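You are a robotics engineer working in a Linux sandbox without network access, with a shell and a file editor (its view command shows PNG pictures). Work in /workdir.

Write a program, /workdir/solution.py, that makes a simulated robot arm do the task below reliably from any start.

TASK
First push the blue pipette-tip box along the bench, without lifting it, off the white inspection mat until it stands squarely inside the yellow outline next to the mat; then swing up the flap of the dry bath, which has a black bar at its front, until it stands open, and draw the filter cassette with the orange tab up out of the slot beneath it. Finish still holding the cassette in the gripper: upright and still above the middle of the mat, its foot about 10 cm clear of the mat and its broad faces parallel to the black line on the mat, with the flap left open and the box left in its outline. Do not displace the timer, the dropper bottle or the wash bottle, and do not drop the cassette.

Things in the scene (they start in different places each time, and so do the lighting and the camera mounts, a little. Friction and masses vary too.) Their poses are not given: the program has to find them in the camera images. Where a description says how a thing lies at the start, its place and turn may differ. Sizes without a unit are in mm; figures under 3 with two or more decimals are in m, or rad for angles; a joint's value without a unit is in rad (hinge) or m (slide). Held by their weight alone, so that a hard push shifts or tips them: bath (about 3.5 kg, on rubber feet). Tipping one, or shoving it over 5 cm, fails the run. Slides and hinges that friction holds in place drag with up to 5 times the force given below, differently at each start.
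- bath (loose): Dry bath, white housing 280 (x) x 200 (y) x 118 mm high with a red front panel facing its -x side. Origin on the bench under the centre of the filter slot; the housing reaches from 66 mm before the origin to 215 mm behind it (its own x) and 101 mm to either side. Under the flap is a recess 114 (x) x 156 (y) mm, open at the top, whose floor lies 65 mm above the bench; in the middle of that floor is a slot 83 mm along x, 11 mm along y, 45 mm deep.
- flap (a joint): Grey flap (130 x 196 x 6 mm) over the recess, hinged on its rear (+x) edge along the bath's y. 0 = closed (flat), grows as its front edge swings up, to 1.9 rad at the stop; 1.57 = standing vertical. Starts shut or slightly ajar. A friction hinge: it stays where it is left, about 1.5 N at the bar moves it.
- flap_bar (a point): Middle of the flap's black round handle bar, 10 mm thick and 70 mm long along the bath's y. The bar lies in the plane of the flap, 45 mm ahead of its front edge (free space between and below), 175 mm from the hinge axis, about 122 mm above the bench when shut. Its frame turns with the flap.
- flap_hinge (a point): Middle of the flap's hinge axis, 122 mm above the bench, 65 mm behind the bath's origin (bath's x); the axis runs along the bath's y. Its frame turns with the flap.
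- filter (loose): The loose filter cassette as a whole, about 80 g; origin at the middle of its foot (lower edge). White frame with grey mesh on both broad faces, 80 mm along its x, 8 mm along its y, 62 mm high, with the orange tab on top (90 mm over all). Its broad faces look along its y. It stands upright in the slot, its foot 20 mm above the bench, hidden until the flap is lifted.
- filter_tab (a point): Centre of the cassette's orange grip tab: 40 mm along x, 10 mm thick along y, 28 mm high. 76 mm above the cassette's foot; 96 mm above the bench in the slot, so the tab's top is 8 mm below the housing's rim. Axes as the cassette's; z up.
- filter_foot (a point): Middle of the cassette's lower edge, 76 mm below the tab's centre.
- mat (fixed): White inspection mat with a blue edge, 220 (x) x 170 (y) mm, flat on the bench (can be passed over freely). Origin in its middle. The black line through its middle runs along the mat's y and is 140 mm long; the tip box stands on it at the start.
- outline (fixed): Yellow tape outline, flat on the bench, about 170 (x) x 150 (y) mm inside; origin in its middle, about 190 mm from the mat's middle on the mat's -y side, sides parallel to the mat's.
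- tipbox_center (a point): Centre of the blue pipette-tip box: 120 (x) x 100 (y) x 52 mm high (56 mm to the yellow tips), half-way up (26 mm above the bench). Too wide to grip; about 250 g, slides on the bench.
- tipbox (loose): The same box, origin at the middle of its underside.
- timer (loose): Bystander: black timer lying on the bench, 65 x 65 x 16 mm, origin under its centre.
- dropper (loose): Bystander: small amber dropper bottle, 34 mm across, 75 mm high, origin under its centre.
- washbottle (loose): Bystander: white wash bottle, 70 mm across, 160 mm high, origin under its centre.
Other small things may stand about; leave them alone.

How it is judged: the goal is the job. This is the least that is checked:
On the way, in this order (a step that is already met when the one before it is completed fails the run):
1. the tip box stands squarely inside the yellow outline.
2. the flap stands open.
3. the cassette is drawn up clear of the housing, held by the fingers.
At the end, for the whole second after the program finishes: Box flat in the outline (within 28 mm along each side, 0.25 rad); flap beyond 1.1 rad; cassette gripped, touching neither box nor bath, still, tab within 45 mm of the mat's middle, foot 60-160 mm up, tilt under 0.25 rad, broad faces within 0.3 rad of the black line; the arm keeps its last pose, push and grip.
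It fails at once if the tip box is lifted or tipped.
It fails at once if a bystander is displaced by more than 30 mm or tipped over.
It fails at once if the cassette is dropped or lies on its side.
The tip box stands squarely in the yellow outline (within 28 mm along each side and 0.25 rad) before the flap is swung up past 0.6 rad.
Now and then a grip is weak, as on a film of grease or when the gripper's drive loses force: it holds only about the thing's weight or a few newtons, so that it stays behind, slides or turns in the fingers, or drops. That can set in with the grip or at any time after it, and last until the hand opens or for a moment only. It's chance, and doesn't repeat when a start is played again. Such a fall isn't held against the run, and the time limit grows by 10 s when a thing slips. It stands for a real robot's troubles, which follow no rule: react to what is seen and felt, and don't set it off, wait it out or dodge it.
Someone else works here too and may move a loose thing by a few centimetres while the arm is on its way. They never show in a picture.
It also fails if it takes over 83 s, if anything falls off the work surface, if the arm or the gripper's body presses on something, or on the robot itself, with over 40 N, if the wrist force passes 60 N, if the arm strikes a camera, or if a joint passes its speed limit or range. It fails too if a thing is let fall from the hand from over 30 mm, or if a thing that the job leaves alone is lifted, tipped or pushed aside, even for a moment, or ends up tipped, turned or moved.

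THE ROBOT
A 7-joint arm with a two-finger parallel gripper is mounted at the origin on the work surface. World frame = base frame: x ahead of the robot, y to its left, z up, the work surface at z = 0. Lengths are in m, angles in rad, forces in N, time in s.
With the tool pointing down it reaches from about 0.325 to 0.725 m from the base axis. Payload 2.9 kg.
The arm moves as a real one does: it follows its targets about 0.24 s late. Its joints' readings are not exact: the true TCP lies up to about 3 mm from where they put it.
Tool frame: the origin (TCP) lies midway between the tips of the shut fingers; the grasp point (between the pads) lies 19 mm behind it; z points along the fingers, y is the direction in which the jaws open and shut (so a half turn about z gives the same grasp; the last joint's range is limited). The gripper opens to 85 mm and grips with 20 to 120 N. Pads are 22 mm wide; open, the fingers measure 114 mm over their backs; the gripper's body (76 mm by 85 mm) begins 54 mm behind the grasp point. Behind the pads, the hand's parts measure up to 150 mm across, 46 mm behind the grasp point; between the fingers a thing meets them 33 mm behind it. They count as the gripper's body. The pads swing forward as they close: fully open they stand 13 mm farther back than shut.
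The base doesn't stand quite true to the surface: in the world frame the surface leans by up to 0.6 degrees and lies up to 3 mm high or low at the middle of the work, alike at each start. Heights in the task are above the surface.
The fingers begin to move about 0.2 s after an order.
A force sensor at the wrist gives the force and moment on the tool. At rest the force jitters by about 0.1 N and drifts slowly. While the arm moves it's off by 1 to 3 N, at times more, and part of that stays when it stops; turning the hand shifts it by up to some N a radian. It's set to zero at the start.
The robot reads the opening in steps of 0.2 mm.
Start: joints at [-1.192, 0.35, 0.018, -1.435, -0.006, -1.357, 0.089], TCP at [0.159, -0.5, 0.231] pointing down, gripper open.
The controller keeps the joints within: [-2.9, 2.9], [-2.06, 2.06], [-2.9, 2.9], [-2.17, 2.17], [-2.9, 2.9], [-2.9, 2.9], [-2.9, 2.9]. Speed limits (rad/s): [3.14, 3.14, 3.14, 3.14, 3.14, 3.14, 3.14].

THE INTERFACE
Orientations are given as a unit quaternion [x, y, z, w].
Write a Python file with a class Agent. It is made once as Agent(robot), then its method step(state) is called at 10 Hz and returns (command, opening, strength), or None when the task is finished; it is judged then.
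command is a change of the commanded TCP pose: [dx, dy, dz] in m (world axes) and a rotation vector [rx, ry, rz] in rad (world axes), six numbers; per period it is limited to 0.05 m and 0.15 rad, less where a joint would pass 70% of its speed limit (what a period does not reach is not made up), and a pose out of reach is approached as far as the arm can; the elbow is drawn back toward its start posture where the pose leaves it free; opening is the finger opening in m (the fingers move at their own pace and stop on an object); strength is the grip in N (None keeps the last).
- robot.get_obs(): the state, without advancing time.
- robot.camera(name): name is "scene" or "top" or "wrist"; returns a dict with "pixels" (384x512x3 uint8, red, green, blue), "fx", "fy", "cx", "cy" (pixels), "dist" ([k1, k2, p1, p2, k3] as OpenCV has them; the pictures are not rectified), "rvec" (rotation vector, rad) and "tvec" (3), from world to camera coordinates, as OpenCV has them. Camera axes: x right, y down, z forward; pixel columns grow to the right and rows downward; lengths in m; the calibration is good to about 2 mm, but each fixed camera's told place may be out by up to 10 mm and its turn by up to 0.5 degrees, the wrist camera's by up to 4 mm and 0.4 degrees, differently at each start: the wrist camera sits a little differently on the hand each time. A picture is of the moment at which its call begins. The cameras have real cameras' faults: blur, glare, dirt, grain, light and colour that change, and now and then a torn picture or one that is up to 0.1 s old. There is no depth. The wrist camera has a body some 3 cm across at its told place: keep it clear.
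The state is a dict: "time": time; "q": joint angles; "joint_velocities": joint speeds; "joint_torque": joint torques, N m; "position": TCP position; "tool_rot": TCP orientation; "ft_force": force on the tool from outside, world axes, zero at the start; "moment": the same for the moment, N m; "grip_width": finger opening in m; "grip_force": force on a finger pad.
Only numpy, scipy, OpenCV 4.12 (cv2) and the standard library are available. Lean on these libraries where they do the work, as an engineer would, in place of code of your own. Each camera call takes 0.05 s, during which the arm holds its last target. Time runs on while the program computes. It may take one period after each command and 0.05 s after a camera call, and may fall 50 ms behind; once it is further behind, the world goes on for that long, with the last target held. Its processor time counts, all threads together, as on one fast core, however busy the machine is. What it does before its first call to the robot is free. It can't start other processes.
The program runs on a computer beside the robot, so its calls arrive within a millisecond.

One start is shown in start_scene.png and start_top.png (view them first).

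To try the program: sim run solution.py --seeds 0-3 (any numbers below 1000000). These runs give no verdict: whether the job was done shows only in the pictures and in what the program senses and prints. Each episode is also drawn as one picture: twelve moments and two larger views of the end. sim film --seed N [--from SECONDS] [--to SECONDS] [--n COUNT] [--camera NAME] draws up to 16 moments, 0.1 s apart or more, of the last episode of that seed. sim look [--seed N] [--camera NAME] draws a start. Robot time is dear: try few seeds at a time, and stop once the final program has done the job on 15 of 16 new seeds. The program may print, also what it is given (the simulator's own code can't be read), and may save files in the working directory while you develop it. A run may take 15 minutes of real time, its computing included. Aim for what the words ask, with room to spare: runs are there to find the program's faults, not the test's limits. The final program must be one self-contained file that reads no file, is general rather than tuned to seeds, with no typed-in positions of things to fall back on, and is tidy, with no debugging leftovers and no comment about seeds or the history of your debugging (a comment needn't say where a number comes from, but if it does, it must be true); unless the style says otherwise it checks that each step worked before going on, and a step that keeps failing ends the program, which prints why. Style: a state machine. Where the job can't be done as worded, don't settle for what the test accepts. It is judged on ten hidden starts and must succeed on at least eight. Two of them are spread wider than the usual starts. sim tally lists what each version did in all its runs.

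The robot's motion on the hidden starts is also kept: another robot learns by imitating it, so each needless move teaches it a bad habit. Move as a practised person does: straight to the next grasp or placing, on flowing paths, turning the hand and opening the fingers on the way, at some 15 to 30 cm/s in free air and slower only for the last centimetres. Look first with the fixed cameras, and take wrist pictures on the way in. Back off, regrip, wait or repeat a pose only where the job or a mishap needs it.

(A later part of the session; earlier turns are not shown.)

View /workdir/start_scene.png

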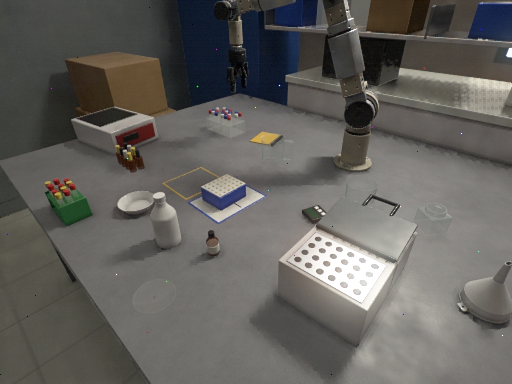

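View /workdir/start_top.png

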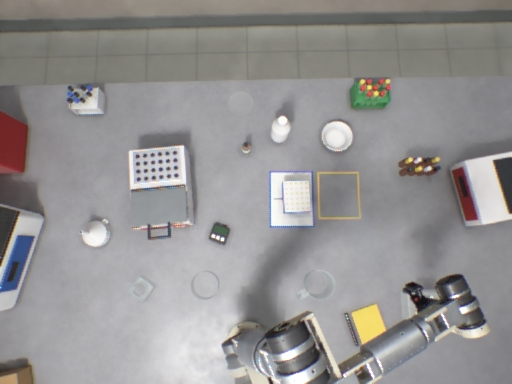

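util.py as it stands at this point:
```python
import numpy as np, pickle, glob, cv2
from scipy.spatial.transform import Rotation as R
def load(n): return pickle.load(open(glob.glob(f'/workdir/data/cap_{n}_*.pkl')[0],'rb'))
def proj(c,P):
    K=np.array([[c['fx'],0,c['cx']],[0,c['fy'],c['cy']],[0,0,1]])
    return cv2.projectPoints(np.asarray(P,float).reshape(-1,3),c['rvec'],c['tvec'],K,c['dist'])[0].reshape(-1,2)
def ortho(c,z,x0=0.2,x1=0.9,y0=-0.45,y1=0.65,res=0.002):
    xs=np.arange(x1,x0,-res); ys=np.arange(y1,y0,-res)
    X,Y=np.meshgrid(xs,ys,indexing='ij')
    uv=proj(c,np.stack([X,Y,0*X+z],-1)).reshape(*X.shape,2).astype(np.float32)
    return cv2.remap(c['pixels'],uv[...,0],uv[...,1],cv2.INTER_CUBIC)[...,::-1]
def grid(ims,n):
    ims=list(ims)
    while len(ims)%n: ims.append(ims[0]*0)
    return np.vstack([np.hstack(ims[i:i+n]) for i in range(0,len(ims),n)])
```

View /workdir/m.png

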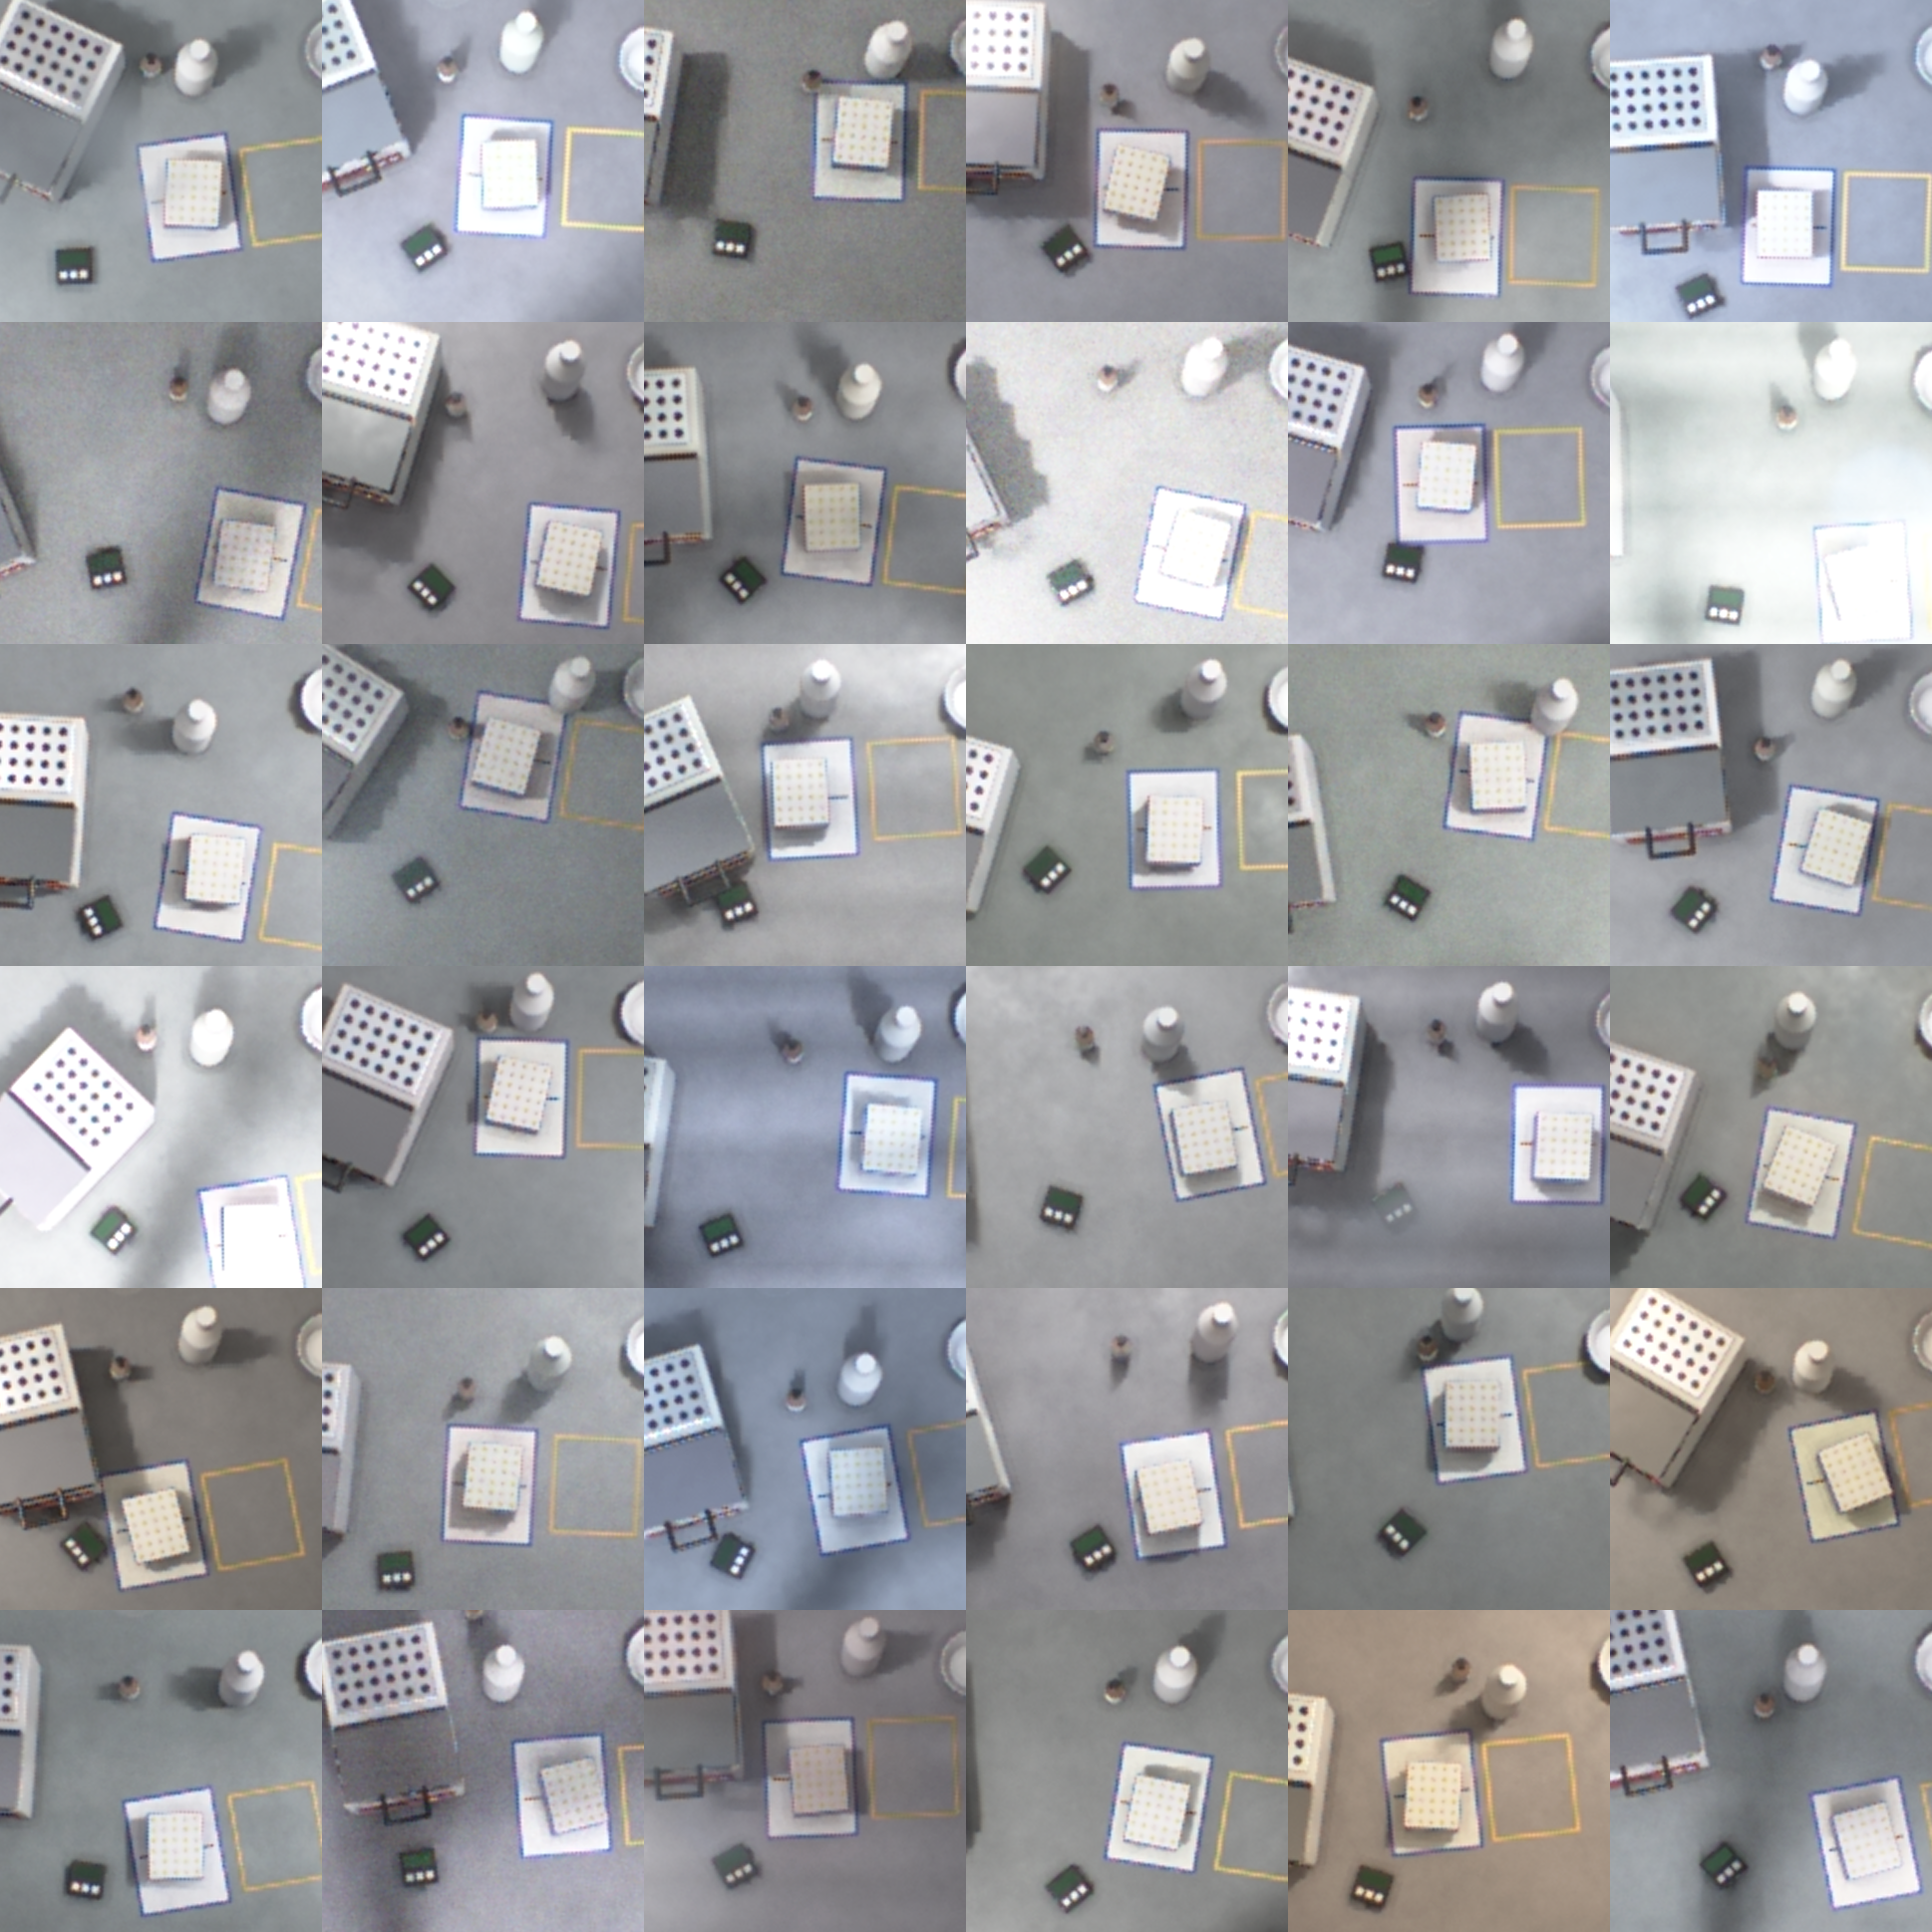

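```bash
cd /workdir; cat > vis.py <<'E'
import itertools
from collections import namedtuple

import cv2
import numpy as np
from scipy.interpolate import BSpline
from scipy.spatial.transform import Rotation

cv2.setNumThreads(1)

# ---------------------------------------------------------------- geometry
# A "place" is (x, y, yaw) on the bench. A hand "pose" is (x, y, z, azimuth,
# tilt_x, tilt_y): the tool points down with its x axis (the camera's side) at
# the azimuth, and is then turned by the horizontal rotation vector "tilt".

BOX_HALF = np.array([0.060, 0.050])
BOX_HEIGHT = 0.052
BATH_X, BATH_HALF_Y, BATH_TOP = (-0.066, 0.215), 0.101, 0.128
HINGE = np.array([0.065, 0.0, 0.122])
BAR_RADIUS, FLAP_LENGTH = 0.175, 0.130
TAB_SIZE = np.array([0.040, 0.010, 0.028])
TAB_IN_SLOT, TAB_OVER_FOOT = 0.096, 0.076
GRASP_DEPTH = 0.019
UP = np.array([0.0, 0.0, 1.0])


def heading(angle):
    return np.array([np.cos(angle), np.sin(angle), 0.0])


def wrap(angle, period=2 * np.pi):
    return (angle + period / 2) % period - period / 2


def yaw_matrix(yaw):
    c, s = np.cos(yaw), np.sin(yaw)
    return np.array([[c, -s, 0.0], [s, c, 0.0], [0.0, 0.0, 1.0]])


def to_world(place, points):
    return np.asarray(points) @ yaw_matrix(place[2]).T + [place[0], place[1], 0.0]


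def to_local(place, points):
    return (np.asarray(points) - [place[0], place[1], 0.0]) @ yaw_matrix(place[2])


def compose(frame, place):
    """The world place of a place given in a frame."""
    return to_world(frame, place) + [0.0, 0.0, frame[2]]


def relative(frame, place):
    """A world place as seen from a frame."""
    return to_local(frame, place) - [0.0, 0.0, frame[2]]


def on_flap(angle, radius, y=0.0):
    """A point of the flap's plane, in the bath's frame."""
    return HINGE + [-radius * np.cos(angle), y, radius * np.sin(angle)]


def cuboid(xs, ys, zs):
    return np.array(list(itertools.product(xs, ys, zs)))


def hand_parts(width):
    """Corners of boxes around the fingers and their links, in the tool frame."""
    tip = -0.013 * (width / 0.085) ** 2.5
    parts = []
    for side in (1, -1):
        pad = side * (width / 2 + np.array([0.0, 0.015]))
        links = side * np.array([0.0, 0.064 + 0.13 * width])
        parts.append(cuboid((-0.011, 0.011), pad, (tip, tip - 0.040)))
        parts.append(cuboid((-0.020, 0.020), links, (tip - 0.040, -0.090)))
    return parts


# ------------------------------------------------------------------ vision
# A model is a set of probes. Each probe is a point that should show more of a
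# colour (sign +1) or less of it (sign -1) than the two points that flank it.

Model = namedtuple("Model", "colour blur points sign")
Fit = namedtuple("Fit", "place score seen")
CONTRAST = {"blue": 0.06, "dark": 0.15, "red": 0.06}


def probes(centres, flank, sign=1, edge=False):
    centres = np.asarray(centres, float)
    other = centres + flank if edge else centres - flank
    return np.stack([centres, centres + flank, other]), np.full(len(centres), sign)


def make_model(colour, blur, groups):
    points, signs = zip(*groups)
    return Model(colour, blur, np.concatenate(points, 1), np.concatenate(signs).astype(np.float32))


def stripe(a, b, count, flank, sign=1, edge=False):
    return probes(np.linspace(a, b, 2 * count + 1)[1::2], np.asarray(flank), sign, edge)


def taped_rectangle(hx, hy, sign):
    groups = []
    for s in (1, -1):
        groups.append(stripe([s * hx, -hy, 0], [s * hx, hy, 0], 10, [0.009, 0, 0], sign))
        groups.append(stripe([-hx, s * hy, 0], [hx, s * hy, 0], 10, [0, 0.009, 0], sign))
    return groups


def dot_grid(centre, counts, pitch, sign):
    xs, ys = [(np.arange(n) - (n - 1) / 2) * p for n, p in zip(counts, pitch)]
    dots = cuboid(xs, ys, [0.0]) + centre
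    return [probes(dots, np.array([pitch[0] / 2, 0, 0]), sign),
            probes(dots, np.array([0, pitch[1] / 2, 0]), sign)]


MAT = make_model("blue", 0.002, taped_rectangle(0.1075, 0.0825, 1))
OUTLINE = make_model("blue", 0.002, taped_rectangle(0.088, 0.078, -1))
OUTLINE_ON_MAT = np.array([0.0, -0.190, 0.0])
WELLS = dot_grid([0.145, 0, 0.120], (4, 6), (0.0275, 0.0267), 1)
HINGE_ROD = stripe(on_flap(0, 0, -0.09), on_flap(0, 0, 0.09), 12, [0.011, 0, 0])
BATH = make_model("dark", 0.003, WELLS + [HINGE_ROD])


def handle_probes(angle):
    outward = on_flap(angle, 0.011) - HINGE
    groups = [stripe(on_flap(angle, BAR_RADIUS, -0.028), on_flap(angle, BAR_RADIUS, 0.028), 12, outward)]
    for y in (-0.035, 0.035):
        groups.append(stripe(on_flap(angle, 0.130, y), on_flap(angle, 0.170, y), 8, [0, 0.011, 0]))
    return groups


def box_model(eye):
    """The yellow tips, and the rims of the blue sides that face the eye (given in the box's frame)."""
    groups = dot_grid([0, 0, 0.056], (6, 5), (0.019, 0.019), -1)
    for axis, side in itertools.product((0, 1), (1, -1)):
        normal, along = side * np.eye(3)[axis], np.eye(3)[1 - axis]
        middle, half = normal * BOX_HALF[axis], along * BOX_HALF[1 - axis]
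        sight = eye - middle - UP * BOX_HEIGHT / 2
        facing = normal @ sight / np.linalg.norm(sight)
        if facing < 0.2:
            continue
        inset = min(0.003 / facing, 0.010)
        for z, out in ((inset, -UP), (BOX_HEIGHT - inset, UP)):
            groups.append(stripe(middle - half + z * UP, middle + half + z * UP, 10, 2 * inset * out, edge=True))
        for end in (1, -1):
            if end * along @ eye < BOX_HALF[1 - axis]:
                foot = middle + end * (half - 0.004 * along)
                groups.append(stripe(foot, foot + BOX_HEIGHT * UP, 6, 0.008 * end * along, edge=True))
    return make_model("blue", 0.002, groups)


class View:
    """One undistorted picture, with its projection and the colour maps that the models ask for."""

    _maps = {}

    def __init__(self, shots):
        shot = shots[0]
        pixels = shot["pixels"]
        if len(shots) == 3:
            a, b, c = (s["pixels"] for s in shots)
            pixels = np.maximum(np.minimum(a, b), np.minimum(np.maximum(a, b), c))
        self.K = np.array([[shot["fx"], 0, shot["cx"]], [0, shot["fy"], shot["cy"]], [0, 0, 1]])
        key = (shot["fx"], *shot["dist"])
        if key not in self._maps:
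            self._maps[key] = cv2.initUndistortRectifyMap(
                self.K, np.asarray(shot["dist"]), None, self.K, pixels.shape[1::-1], cv2.CV_16SC2)
        self.pixels = cv2.remap(pixels, *self._maps[key], cv2.INTER_LINEAR, borderMode=cv2.BORDER_REPLICATE)
        self.rotation = Rotation.from_rotvec(shot["rvec"]).as_matrix()
        self.eye = -self.rotation.T @ shot["tvec"]
        self.hidden = np.zeros(pixels.shape[:2], np.uint8)
        self._colours = {}

    def project(self, points):
        image = (np.asarray(points) - self.eye) @ (self.K @ self.rotation).T
        return image[..., :2] / image[..., 2:]

    def hide(self, corners):
        hull = cv2.convexHull(self.project(corners).astype(np.int32))
        cv2.fillConvexPoly(self.hidden, hull, 1)
        cv2.polylines(self.hidden, [hull], True, 1, 7)

    def colour(self, name, sigma=0):
        """A colour map, blurred by sigma pixels; NaN where the hand hides the scene."""
        if (name, sigma) not in self._colours:
            if sigma:
                image = cv2.GaussianBlur(self.colour(name), (0, 0), sigma)
                image[self.hidden > 0] = np.nan
            else:
                r, g, b = cv2.split(self.pixels.astype(np.float32))
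                grey = (r + g + b) / 3 + 20
                image = (-cv2.log(grey) if name == "dark" else
                         (b - (r + g) / 2) / grey if name == "blue" else (r - (g + b) / 2) / grey)
            self._colours[name, sigma] = image
        return self._colours[name, sigma]

    def respond(self, model, places, heights=0.0, blur=0.0):
        """Each probe's response (-1 to 1, NaN if unseen) for each of many places of a model."""
        places = np.atleast_2d(places)
        distance = np.linalg.norm(to_world(places.mean(0), model.points[0].mean(0)) + np.mean(heights) * UP - self.eye)
        sigma = max(0.7, round(2 * max(model.blur, blur) * self.K[0, 0] / distance) / 2)
        image = self.colour(model.colour, sigma)
        frames = np.zeros((len(places), 3, 4))
        c, s = np.cos(places[:, 2]), np.sin(places[:, 2])
        frames[:, 0, 0], frames[:, 0, 1], frames[:, 1, 0], frames[:, 1, 1], frames[:, 2, 2] = c, -s, s, c, 1
        frames[:, :2, 3], frames[:, 2, 3] = places[:, :2], heights
        frames[:, :, 3] -= self.eye
        rows = (self.K @ self.rotation @ frames).transpose(1, 0, 2).astype(np.float32, order="C")
        points = model.points.reshape(-1, 3)
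        u, v, w = rows @ np.vstack([points.T, np.ones(len(points))]).astype(np.float32)
        w = np.maximum(w, 0.01)
        values = cv2.remap(image, u / w, v / w, cv2.INTER_LINEAR, borderValue=np.nan)
        values = values.reshape(len(places), 3, -1) * model.sign
        contrast = values[:, 0] - np.maximum(values[:, 1], values[:, 2])
        return contrast / (np.abs(contrast) + CONTRAST[model.colour])

    def score(self, model, places, heights=0.0, blur=0.0):
        return cv2.patchNaNs(self.respond(model, places, heights, blur), 0).mean(1)

    def fit(self, model, guess, reach, turn, step=0.005):
        """The model's best place within reach and turn of a guess: a grid search, then ever finer grids."""
        middle = model.points[0].mean(0) * [1, 1, 0]
        centred = model._replace(points=model.points - middle)
        turn_step = step / np.linalg.norm(centred.points[0, :, :2], axis=1).max() if turn else 0.0
        shifts = np.arange(-round(reach / step), round(reach / step) + 1) * step
        turns = np.arange(-round(turn / turn_step), round(turn / turn_step) + 1) * turn_step if turn else [0.0]
        offsets = np.stack(np.meshgrid(shifts, shifts, turns), -1).reshape(-1, 3)
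        best = compose(guess, middle)
        for scale in (0.6, 0.4, 0.25, 0.15, 0.08, 0.0):
            best = best + offsets[np.argmax(self.score(centred, best + offsets))]
            offsets = NEIGHBOURS * [step, step, turn_step] * scale
        response = self.respond(centred, best)[0]
        seen = np.isfinite(response)
        return Fit(compose(best, -middle), response[seen].mean() if seen.any() else 0.0, seen.mean())

    def search(self, model, turn, count=3):
        """Likely places of a flat model anywhere in front of the robot, by correlating a top-down picture."""
        cell = 0.005
        xs, ys = np.arange(0.10, 1.0, cell), np.arange(-0.60, 0.70, cell)
        middle = model.points[0].mean(0)
        grid = np.stack(np.meshgrid(xs, ys, [middle[2]], indexing="ij"), -1)[:, :, 0]
        uv = self.project(grid).astype(np.float32)
        flat = cv2.remap(self.colour(model.colour, 0.7), uv, None, cv2.INTER_LINEAR, borderMode=cv2.BORDER_REPLICATE)
        flat = np.tanh((flat - cv2.GaussianBlur(flat, (0, 0), 2.0)) / CONTRAST[model.colour])
        half = int(np.linalg.norm(model.points - middle, axis=2).max() / cell) + 2
        found = []
        for yaw in np.arange(-turn, turn + 0.01, 0.06):
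            kernel = np.zeros((2 * half + 1,) * 2, np.float32)
            cells = np.rint((model.points - middle) @ yaw_matrix(yaw).T / cell).astype(int) + half
            np.add.at(kernel, (cells[..., 0], cells[..., 1]), np.outer([2, -1, -1], model.sign))
            _, peak, _, (j, i) = cv2.minMaxLoc(cv2.filter2D(flat, -1, kernel, borderType=cv2.BORDER_CONSTANT))
            found.append((peak, compose([xs[i], ys[j], yaw], -middle * [1, 1, 0])))
        return [place for _, place in sorted(found, key=lambda f: -f[0])[:count]]


NEIGHBOURS = cuboid(*[(0, -1, 1)] * 3)
FLAP_ANGLES = np.arange(0.0, 0.56, 0.02)
HANDLES = [make_model("dark", 0.003, handle_probes(angle)) for angle in FLAP_ANGLES]


def find_in_both(views, model, turn):
    """A flat model's fit in each of the fixed views, for the candidate that both bear out best."""
    candidates = [view.fit(model, place, 0.005, 0.04) for view in views for place in view.search(model, turn, 2)]
    candidates.sort(key=lambda fit: -fit.score * fit.seen)
    distinct = [fit for i, fit in enumerate(candidates)
                if all(np.linalg.norm(fit.place - other.place) > 0.04 for other in candidates[:i])]
    return max(([view.fit(model, fit.place, 0.025, 0.0) for view in views] for fit in distinct[:2]),
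               key=lambda fits: sum(fit.score * fit.seen for fit in fits))


def flap_evidence(view, bath):
    """How well the handle shows at each of FLAP_ANGLES."""
    return np.array([view.score(handle, bath)[0] for handle in HANDLES])
E
cat > t1.py <<'E'
from util import *
from vis import *
import time,sys
np.set_printoptions(precision=3,suppress=True,linewidth=220)
def draw(im,v,m,place,col):
    for p in v.project(to_world(place,m.points[0])): cv2.circle(im,tuple(int(x) for x in p*16),12,col,-1,cv2.LINE_AA,4)
for s in range(36):
    d=load(s); t=time.process_time()
    V=[View(d['top']),View(d['scene'][:1])]
    mats=find_in_both(V,MAT,0.5); t1=time.process_time()
    mats=[v.fit(MAT,f.place,0.005,0.04) for v,f in zip(V,mats)]
    baths=find_in_both(V,BATH,1.1); t2=time.process_time()
    baths=[v.fit(BATH,f.place,0.005,0.04) for v,f in zip(V,baths)]
    outs=[v.fit(OUTLINE,compose(m.place,OUTLINE_ON_MAT),0.02,0) for v,m in zip(V,mats)]
    boxes=[v.fit(box_model(to_local(m.place,v.eye)),m.place,0.045,0.45,0.006) for v,m in zip(V,mats)]; t3=time.process_time()
    ev=[flap_evidence(v,b.place) for v,b in zip(V,baths)]
    print(s,'T',np.diff([t,t1,t2,t3]),'mat',mats[0].place,'bath',baths[0].place)
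    for i in range(2): print('    mat',mats[i].place-mats[0].place,'%.2f'%mats[i].score,'bath',relative(mats[i].place,baths[i].place),'%.2f'%baths[i].score,'out',relative(mats[i].place,outs[i].place)[:2],'%.2f'%outs[i].score,'box',relative(mats[i].place,boxes[i].place),'%.2f'%boxes[i].score,'flap %.2f %.2f'%(FLAP_ANGLES[ev[i].argmax()],ev[i].max()))
E
OMP_NUM_THREADS=1 python3 t1.py
```

```text
0 T [0.596 1.444 1.237] mat [ 0.507 -0.093  0.138] bath [ 0.601  0.209 -0.444]
    mat [0. 0. 0.] 0.56 bath [ 0.134  0.286 -0.582] 0.61 out [-0.014 -0.186] 0.67 box [ 0.021 -0.007 -0.197] 0.08 flap 0.10 0.45
    mat [-0.019 -0.007  0.   ] 0.20 bath [ 0.137  0.288 -0.586] 0.78 out [-0.014 -0.187] 0.50 box [ 0.003 -0.004 -0.184] 0.65 flap 0.08 0.56
1 T [0.47  1.571 0.065] mat [ 0.546 -0.079 -0.067] bath [0.61  0.209 0.376]
    mat [0. 0. 0.] 0.54 bath [0.044 0.291 0.443] 0.62 out [ 0.009 -0.193] 0.64 box [-0.002 -0.008  0.107] 0.08 flap 0.10 0.55
    mat [ 0.018 -0.011 -0.01 ] 0.43 bath [0.043 0.291 0.459] 0.71 out [ 0.01  -0.193] 0.61 box [-0.001 -0.007  0.121] 0.67 flap 0.06 0.52
2 T [0.568 1.573 0.132] mat [ 0.612 -0.142 -0.019] bath [ 0.576  0.317 -0.156]
    mat [0. 0. 0.] 0.53 bath [-0.044  0.458 -0.137] 0.67 out [ 0.003 -0.193] 0.60 box [ 0.006 -0.    -0.069] 0.14 flap 0.00 0.53
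    mat [-0.006  0.019 -0.004] 0.50 bath [-0.046  0.448 -0.13 ] 0.79 out [ 0.005 -0.188] 0.25 box [ 0.006 -0.    -0.061] 0.60 flap 0.02 0.79
3 T [0.492 1.421 0.052] mat [ 0.523 -0.067 -0.02 ] bath [ 0.612  0.209 -0.041]
    mat [0. 0. 0.] 0.50 bath [ 0.084  0.278 -0.021] 0.43 out [ 0.002 -0.186] 0.65 box [ 0.005  0.011 -0.207] 0.19 flap 0.34 -0.04
    mat [0.004 0.008 0.   ] 0.27 bath [ 0.084  0.284 -0.03 ] 0.80 out [-0.    -0.184] 0.66 box [ 0.005  0.015 -0.203] 0.64 flap 0.10 0.79
4 T [0.431 1.504 0.058] mat [ 0.435 -0.054 -0.033] bath [ 0.51   0.253 -0.34 ]
    mat [0. 0. 0.] 0.58 bath [ 0.065  0.309 -0.307] 0.74 out [ 0.009 -0.18 ] 0.61 box [-0.005 -0.01   0.076] 0.12 flap 0.18 0.67
    mat [-0.01  -0.014 -0.003] 0.18 bath [ 0.07   0.318 -0.3  ] 0.58 out [ 0.01  -0.187] 0.34 box [ 0.013 -0.01   0.099] 0.59 flap 0.14 0.76
5 T [0.428 1.445 0.535] mat [ 0.453 -0.072 -0.033] bath [0.513 0.148 0.07 ]
    mat [0. 0. 0.] 0.61 bath [0.052 0.222 0.104] 0.71 out [ 0.015 -0.182] 0.67 box [0.001 0.009 0.025] 0.03 flap 0.00 0.63
    mat [ 0.003 -0.015  0.01 ] 0.27 bath [0.054 0.231 0.101] 0.84 out [ 0.01  -0.186] 0.53 box [-0.003  0.01   0.011] 0.48 flap 0.02 0.76
6 T [0.56  1.432 0.073] mat [ 0.444 -0.206 -0.188] bath [0.455 0.306 0.395]
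    mat [0. 0. 0.] 0.59 bath [-0.084  0.505  0.583] 0.71 out [ 0.014 -0.183] 0.65 box [-0.009  0.017  0.062] 0.16 flap 0.14 0.66
    mat [0.01  0.002 0.011] 0.40 bath [-0.079  0.509  0.556] 0.31 out [ 0.01  -0.186] 0.48 box [-0.01   0.015  0.041] 0.58 flap 0.10 0.63
7 T [0.527 1.524 0.47 ] mat [ 0.423 -0.2   -0.093] bath [ 0.625  0.191 -0.289]
    mat [0. 0. 0.] 0.61 bath [ 0.165  0.408 -0.196] 0.55 out [-0.001 -0.189] 0.65 box [ 0.009  0.008 -0.116] 0.22 flap 0.00 0.05
    mat [-0.018  0.007 -0.025] 0.37 bath [ 0.165  0.414 -0.179] 0.78 out [ 0.001 -0.195] 0.38 box [ 0.011  0.007 -0.093] 0.60 flap 0.12 0.73
8 T [0.422 1.425 0.196] mat [ 0.503 -0.094 -0.132] bath [0.532 0.235 0.063]
    mat [0. 0. 0.] 0.54 bath [-0.015  0.331  0.194] 0.75 out [-0.009 -0.184] 0.67 box [0.004 0.007 0.163] 0.22 flap 0.02 0.67
    mat [ 0.008  0.008 -0.02 ] 0.35 bath [-0.018  0.332  0.206] 0.73 out [-0.006 -0.188] 0.50 box [0.004 0.006 0.184] 0.64 flap 0.00 0.78
9 T [0.428 1.411 0.058] mat [ 0.445 -0.155 -0.198] bath [0.52  0.293 0.443]
    mat [0. 0. 0.] 0.48 bath [-0.014  0.455  0.641] 0.67 out [ 0.01  -0.181] 0.58 box [ 0.007 -0.005 -0.084] 0.08 flap 0.00 0.50
    mat [-0.011  0.004  0.007] 0.49 bath [-0.013  0.454  0.631] 0.71 out [ 0.008 -0.179] 0.44 box [ 0.007 -0.003 -0.099] 0.57 flap 0.00 0.78
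10 T [0.422 1.404 0.048] mat [ 0.572 -0.025  0.032] bath [ 0.575  0.258 -0.28 ]
    mat [0. 0. 0.] 0.65 bath [ 0.012  0.283 -0.312] 0.66 out [ 0.007 -0.184] 0.65 box [ 0.008 -0.011 -0.115] 0.10 flap 0.08 0.67
    mat [0.001 0.007 0.018] 0.33 bath [ 0.019  0.284 -0.335] 0.80 out [ 0.004 -0.184] 0.57 box [ 0.008 -0.009 -0.142] 0.70 flap 0.04 0.76
11 T [0.425 1.406 0.549] mat [ 0.391 -0.211  0.074] bath [0.507 0.335 0.018]
    mat [0. 0. 0.] 0.23 bath [ 0.156  0.535 -0.056] 0.59 out [-0.008 -0.197] 0.35 box [-0.02   0.034  0.19 ] 0.01 flap 0.16 0.58
    mat [ 0.007 -0.008 -0.003] 0.34 bath [ 0.161  0.542 -0.058] 0.72 out [-0.01  -0.201] 0.45 box [0.001 0.015 0.197] 0.56 flap 0.14 0.83
12 T [0.414 1.424 0.234] mat [ 0.441 -0.128 -0.162] bath [ 0.494  0.207 -0.067]
    mat [0. 0. 0.] 0.62 bath [-0.001  0.339  0.095] 0.74 out [-0.007 -0.191] 0.62 box [ 0.013 -0.005  0.072] 0.17 flap 0.24 0.17
    mat [ 0.004 -0.002 -0.016] 0.47 bath [-0.004  0.343  0.106] 0.76 out [-0.005 -0.195] 0.39 box [ 0.014 -0.005  0.084] 0.58 flap 0.12 0.76
13 T [0.414 1.395 0.048] mat [ 0.664 -0.096 -0.168] bath [ 0.619  0.296 -0.566]
    mat [0. 0. 0.] 0.52 bath [-0.11   0.379 -0.398] 0.57 out [-0.002 -0.184] 0.61 box [-0.013  0.014 -0.099] 0.15 flap 0.14 0.60
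    mat [-0.021 -0.004 -0.024] 0.55 bath [-0.113  0.378 -0.384] 0.80 out [ 0.003 -0.184] 0.35 box [-0.01   0.016 -0.083] 0.62 flap 0.12 0.77
14 T [0.422 1.504 0.204] mat [ 0.586 -0.051  0.066] bath [0.504 0.166 0.396]
    mat [0. 0. 0.] 0.56 bath [-0.068  0.223  0.331] 0.73 out [ 0.007 -0.192] 0.58 box [ 0.005  0.02  -0.007] 0.12 flap 0.40 0.08
    mat [0.005 0.002 0.   ] 0.33 bath [-0.066  0.219  0.334] 0.80 out [ 0.008 -0.189] 0.53 box [ 0.006  0.02  -0.017] 0.71 flap 0.06 0.78
15 T [0.413 1.404 0.047] mat [ 0.531 -0.128  0.03 ] bath [ 0.471  0.313 -0.284]
    mat [0. 0. 0.] 0.65 bath [-0.047  0.443 -0.314] 0.72 out [ 0.012 -0.199] 0.55 box [-0.007  0.005 -0.064] 0.16 flap 0.02 0.14
    mat [ 0.002  0.004 -0.008] 0.48 bath [-0.047  0.439 -0.314] 0.73 out [ 0.013 -0.195] 0.61 box [-0.006  0.007 -0.063] 0.66 flap 0.04 0.70
16 T [0.418 1.5   0.159] mat [ 0.63  -0.128 -0.133] bath [0.447 0.278 0.158]
    mat [0. 0. 0.] 0.57 bath [-0.235  0.378  0.291] 0.73 out [ 0.004 -0.181] 0.61 box [-0.01  -0.     0.173] 0.14 flap 0.08 0.64
    mat [ 0.018  0.027 -0.003] 0.34 bath [-0.228  0.371  0.29 ] 0.71 out [ 0.008 -0.175] 0.20 box [-0.007  0.002  0.181] 0.58 flap 0.00 0.51
17 T [0.423 1.46  0.053] mat [ 0.491 -0.14  -0.169] bath [0.579 0.139 0.112]
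    mat [0. 0. 0.] 0.64 bath [0.04  0.29  0.281] 0.71 out [ 0.016 -0.182] 0.63 box [ 0.005 -0.014 -0.128] 0.23 flap 0.16 0.70
    mat [ 0.021 -0.008 -0.018] 0.40 bath [0.033 0.294 0.299] 0.75 out [ 0.018 -0.186] 0.42 box [ 0.003 -0.014 -0.101] 0.58 flap 0.10 0.73
18 T [0.417 1.421 0.051] mat [ 0.365 -0.208  0.161] bath [ 0.501  0.192 -0.764]
    mat [0. 0. 0.] 0.51 bath [ 0.199  0.373 -0.925] 0.69 out [ 0.013 -0.179] 0.48 box [-0.029  0.036 -0.084] 0.02 flap 0.08 0.65
    mat [ 0.006  0.009 -0.003] 0.25 bath [ 0.202  0.371 -0.931] 0.73 out [ 0.012 -0.178] 0.35 box [ 0.008  0.008 -0.139] 0.53 flap 0.06 0.73
19 T [0.428 1.448 0.327] mat [ 0.629 -0.112 -0.029] bath [ 0.564  0.191 -0.412]
    mat [0. 0. 0.] 0.53 bath [-0.074  0.301 -0.383] 0.73 out [ 0.003 -0.185] 0.60 box [ 0.017  0.005 -0.204] 0.07 flap 0.24 0.23
    mat [-0.015 -0.006  0.015] 0.14 bath [-0.064  0.304 -0.406] 0.73 out [-0.001 -0.188] 0.33 box [-0.001  0.009 -0.189] 0.50 flap 0.06 0.74
20 T [0.42  1.45  0.103] mat [ 0.56  -0.193 -0.077] bath [ 0.472  0.329 -0.144]
    mat [0. 0. 0.] 0.55 bath [-0.128  0.513 -0.067] 0.69 out [-0.012 -0.201] 0.65 box [-0.015 -0.002 -0.017] 0.10 flap 0.08 0.63
    mat [-0.002  0.004  0.003] 0.38 bath [-0.119  0.517 -0.086] 0.73 out [-0.018 -0.203] 0.35 box [-0.016 -0.002 -0.021] 0.61 flap 0.10 0.82
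21 T [0.459 1.57  0.312] mat [ 0.562 -0.194  0.196] bath [0.51  0.354 0.112]
    mat [0. 0. 0.] 0.56 bath [ 0.056  0.548 -0.084] 0.66 out [-0.01  -0.183] 0.64 box [-0.011  0.019 -0.037] 0.21 flap 0.08 0.14
    mat [-0.015 -0.013 -0.003] 0.21 bath [ 0.056  0.549 -0.096] 0.61 out [-0.007 -0.184] 0.55 box [-0.009  0.018 -0.017] 0.65 flap 0.14 0.64
22 T [0.465 1.46  0.061] mat [ 0.545 -0.242 -0.014] bath [ 0.575  0.242 -0.149]
    mat [0. 0. 0.] 0.60 bath [ 0.023  0.484 -0.134] 0.52 out [-0.005 -0.196] 0.67 box [-0.012 -0.    -0.042] 0.18 flap 0.48 0.07
    mat [-0.006  0.013  0.027] 0.42 bath [ 0.04   0.484 -0.169] 0.77 out [-0.011 -0.197] 0.47 box [-0.011  0.    -0.075] 0.61 flap 0.00 0.75
23 T [0.425 1.445 0.147] mat [ 0.49  -0.096 -0.181] bath [ 0.48   0.255 -0.333]
    mat [0. 0. 0.] 0.60 bath [-0.073  0.343 -0.152] 0.72 out [-0.001 -0.194] 0.63 box [ 0.005  0.007 -0.189] 0.24 flap 0.10 0.47
    mat [-0.004  0.01   0.   ] 0.62 bath [-0.074  0.343 -0.144] 0.82 out [ 0.    -0.194] 0.59 box [ 0.007  0.008 -0.187] 0.64 flap 0.08 0.77
24 T [0.431 1.511 0.137] mat [ 0.434 -0.027  0.176] bath [0.537 0.179 0.232]
    mat [0. 0. 0.] 0.53 bath [0.138 0.185 0.056] 0.73 out [-0.012 -0.184] 0.64 box [-0.004 -0.001  0.057] 0.20 flap 0.44 -0.14
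    mat [ 0.014 -0.006 -0.026] 0.17 bath [0.134 0.193 0.07 ] 0.82 out [-0.014 -0.187] 0.62 box [-0.007 -0.002  0.093] 0.35 flap 0.10 0.75
25 T [0.429 1.455 0.092] mat [ 0.509 -0.052 -0.053] bath [ 0.493  0.304 -0.092]
    mat [0. 0. 0.] 0.52 bath [-0.034  0.355 -0.039] 0.72 out [ 0.009 -0.196] 0.57 box [ 0.008 -0.024 -0.035] 0.12 flap 0.00 0.21
    mat [ 0.005  0.005 -0.029] 0.61 bath [-0.036  0.357 -0.036] 0.74 out [ 0.011 -0.198] 0.58 box [ 0.01  -0.005 -0.037] 0.65 flap 0.00 0.64
26 T [0.429 1.447 0.222] mat [ 0.498 -0.133  0.182] bath [0.502 0.177 0.287]
    mat [0. 0. 0.] 0.63 bath [0.06  0.304 0.105] 0.68 out [ 0.    -0.194] 0.62 box [ 0.012 -0.003 -0.099] 0.13 flap 0.12 0.66
    mat [0.023 0.01  0.029] 0.36 bath [0.067 0.305 0.076] 0.74 out [-0.004 -0.192] 0.49 box [ 0.011 -0.    -0.125] 0.63 flap 0.06 0.50
27 T [0.427 1.445 0.091] mat [ 0.491 -0.127  0.15 ] bath [0.527 0.288 0.294]
    mat [0. 0. 0.] 0.56 bath [0.098 0.405 0.144] 0.70 out [ 0.012 -0.194] 0.66 box [-0.007  0.015  0.057] 0.18 flap 0.32 -0.01
    mat [0.007 0.02  0.003] 0.45 bath [0.104 0.401 0.136] 0.76 out [ 0.009 -0.191] 0.57 box [-0.006  0.015  0.057] 0.46 flap 0.02 0.74
28 T [0.421 1.443 0.215] mat [ 0.63  -0.088  0.131] bath [0.497 0.353 0.181]
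    mat [0. 0. 0.] 0.56 bath [-0.073  0.455  0.049] 0.73 out [-0.012 -0.181] 0.53 box [ 0.018  0.005 -0.133] 0.14 flap 0.50 0.01
    mat [0.004 0.005 0.031] 0.34 bath [-0.052  0.455  0.002] 0.83 out [-0.021 -0.178] 0.32 box [ 0.001  0.009 -0.176] 0.67 flap 0.08 0.77
29 T [0.428 1.442 0.05 ] mat [ 0.524 -0.176  0.201] bath [ 0.609  0.199 -0.536]
    mat [0. 0. 0.] 0.54 bath [ 0.158  0.35  -0.737] 0.67 out [ 0.011 -0.185] 0.62 box [-0.002 -0.012  0.168] 0.24 flap 0.00 0.62
    mat [ 0.008 -0.002  0.   ] 0.22 bath [ 0.166  0.349 -0.753] 0.50 out [ 0.008 -0.19 ] 0.43 box [-0.001 -0.015  0.165] 0.56 flap 0.00 0.60
30 T [0.446 1.472 0.284] mat [ 0.427 -0.07   0.169] bath [ 0.559  0.294 -0.062]
    mat [0. 0. 0.] 0.66 bath [ 0.191  0.336 -0.231] 0.73 out [-0.003 -0.189] 0.62 box [ 0.009  0.004 -0.163] 0.18 flap 0.18 0.28
    mat [ 0.01   0.013 -0.027] 0.41 bath [ 0.193  0.344 -0.222] 0.81 out [-0.004 -0.193] 0.58 box [ 0.008  0.004 -0.126] 0.56 flap 0.04 0.79
31 T [0.43  1.443 0.053] mat [ 0.528 -0.187  0.084] bath [0.578 0.107 0.191]
    mat [0. 0. 0.] 0.56 bath [0.074 0.288 0.107] 0.65 out [-0.009 -0.192] 0.64 box [-0.005 -0.013  0.16 ] 0.12 flap 0.16 0.61
    mat [-0.015 -0.013  0.033] 0.14 bath [0.086 0.292 0.075] 0.74 out [-0.017 -0.196] 0.41 box [-0.007 -0.014  0.13 ] 0.62 flap 0.16 0.81
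32 T [0.443 1.462 0.279] mat [ 0.562 -0.05   0.037] bath [0.619 0.177 0.063]
    mat [0. 0. 0.] 0.49 bath [0.066 0.224 0.026] 0.61 out [ 0.013 -0.192] 0.61 box [-0.011  0.006  0.061] 0.11 flap 0.12 0.46
    mat [-0.009 -0.021 -0.019] 0.20 bath [0.067 0.232 0.038] 0.79 out [ 0.015 -0.196] 0.44 box [-0.01  -0.014  0.065] 0.60 flap 0.14 0.56
33 T [0.453 1.443 0.072] mat [ 0.507 -0.099 -0.159] bath [0.477 0.363 0.091]
    mat [0. 0. 0.] 0.59 bath [-0.103  0.452  0.25 ] 0.58 out [-0.005 -0.2  ] 0.67 box [-0.014  0.004 -0.023] 0.19 flap 0.04 0.63
    mat [-0.005 -0.002 -0.011] 0.48 bath [-0.104  0.453  0.244] 0.72 out [-0.005 -0.203] 0.61 box [-0.015  0.004 -0.033] 0.58 flap 0.04 0.68
34 T [0.423 1.559 0.068] mat [ 0.535 -0.009  0.105] bath [ 0.477  0.297 -0.125]
    mat [0. 0. 0.] 0.62 bath [-0.026  0.31  -0.229] 0.72 out [-0.009 -0.183] 0.61 box [-0.012 -0.    -0.148] 0.19 flap 0.04 0.35
    mat [-0.     0.002 -0.007] 0.52 bath [-0.024  0.317 -0.245] 0.74 out [-0.009 -0.186] 0.52 box [-0.011 -0.001 -0.147] 0.71 flap 0.10 0.63
35 T [0.466 1.451 0.152] mat [ 0.441 -0.216  0.196] bath [0.628 0.186 0.215]
    mat [0. 0. 0.] 0.56 bath [0.262 0.359 0.019] 0.65 out [-0.004 -0.201] 0.66 box [0.004 0.006 0.074] 0.20 flap 0.12 0.59
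    mat [-0.006 -0.012 -0.007] 0.35 bath [0.266 0.363 0.011] 0.63 out [-0.007 -0.205] 0.43 box [0.002 0.005 0.077] 0.53 flap 0.12 0.55
```

```bash
cd /workdir; cat > t2.py <<'E'
from util import *
from vis import *
ims=[]
for f in sorted(glob.glob('/tmp/cap_*.pkl'))[:12]:
    d=pickle.load(open(f,'rb')); v=View(d['wrist'][:1]); st=d['st']
    im=cv2.resize(v.pixels[...,::-1],None,fx=2,fy=2,interpolation=cv2.INTER_CUBIC)
    for part in hand_parts(st['grip_width']):
        h=cv2.convexHull(((v.project(R.from_quat(st['tool_rot']).apply(part)+st['position'])+.25)*2).astype(np.int32)); cv2.polylines(im,[h],True,(0,255,0),1)
    ims.append(im[440:,240:])
log,pics=pickle.load(open('data/ex1.pkl','rb'))
for tag,c,st,sh in pics:
    if c=='wrist' and tag in('box2','bar','front'):
        v=View([sh]); im=cv2.resize(v.pixels[...,::-1],None,fx=2,fy=2,interpolation=cv2.INTER_CUBIC)
        for part in hand_parts(st['grip_width']):
            h=cv2.convexHull(((v.project(R.from_quat(st['tool_rot']).apply(part)+st['position'])+.25)*2).astype(np.int32)); cv2.polylines(im,[h],True,(0,255,0),1)
        ims.append(im[440:,240:])
cv2.imwrite('m.png',grid(ims[:7]+ims[-3:],2))
E
python3 t2.py
```

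View /workdir/m.png

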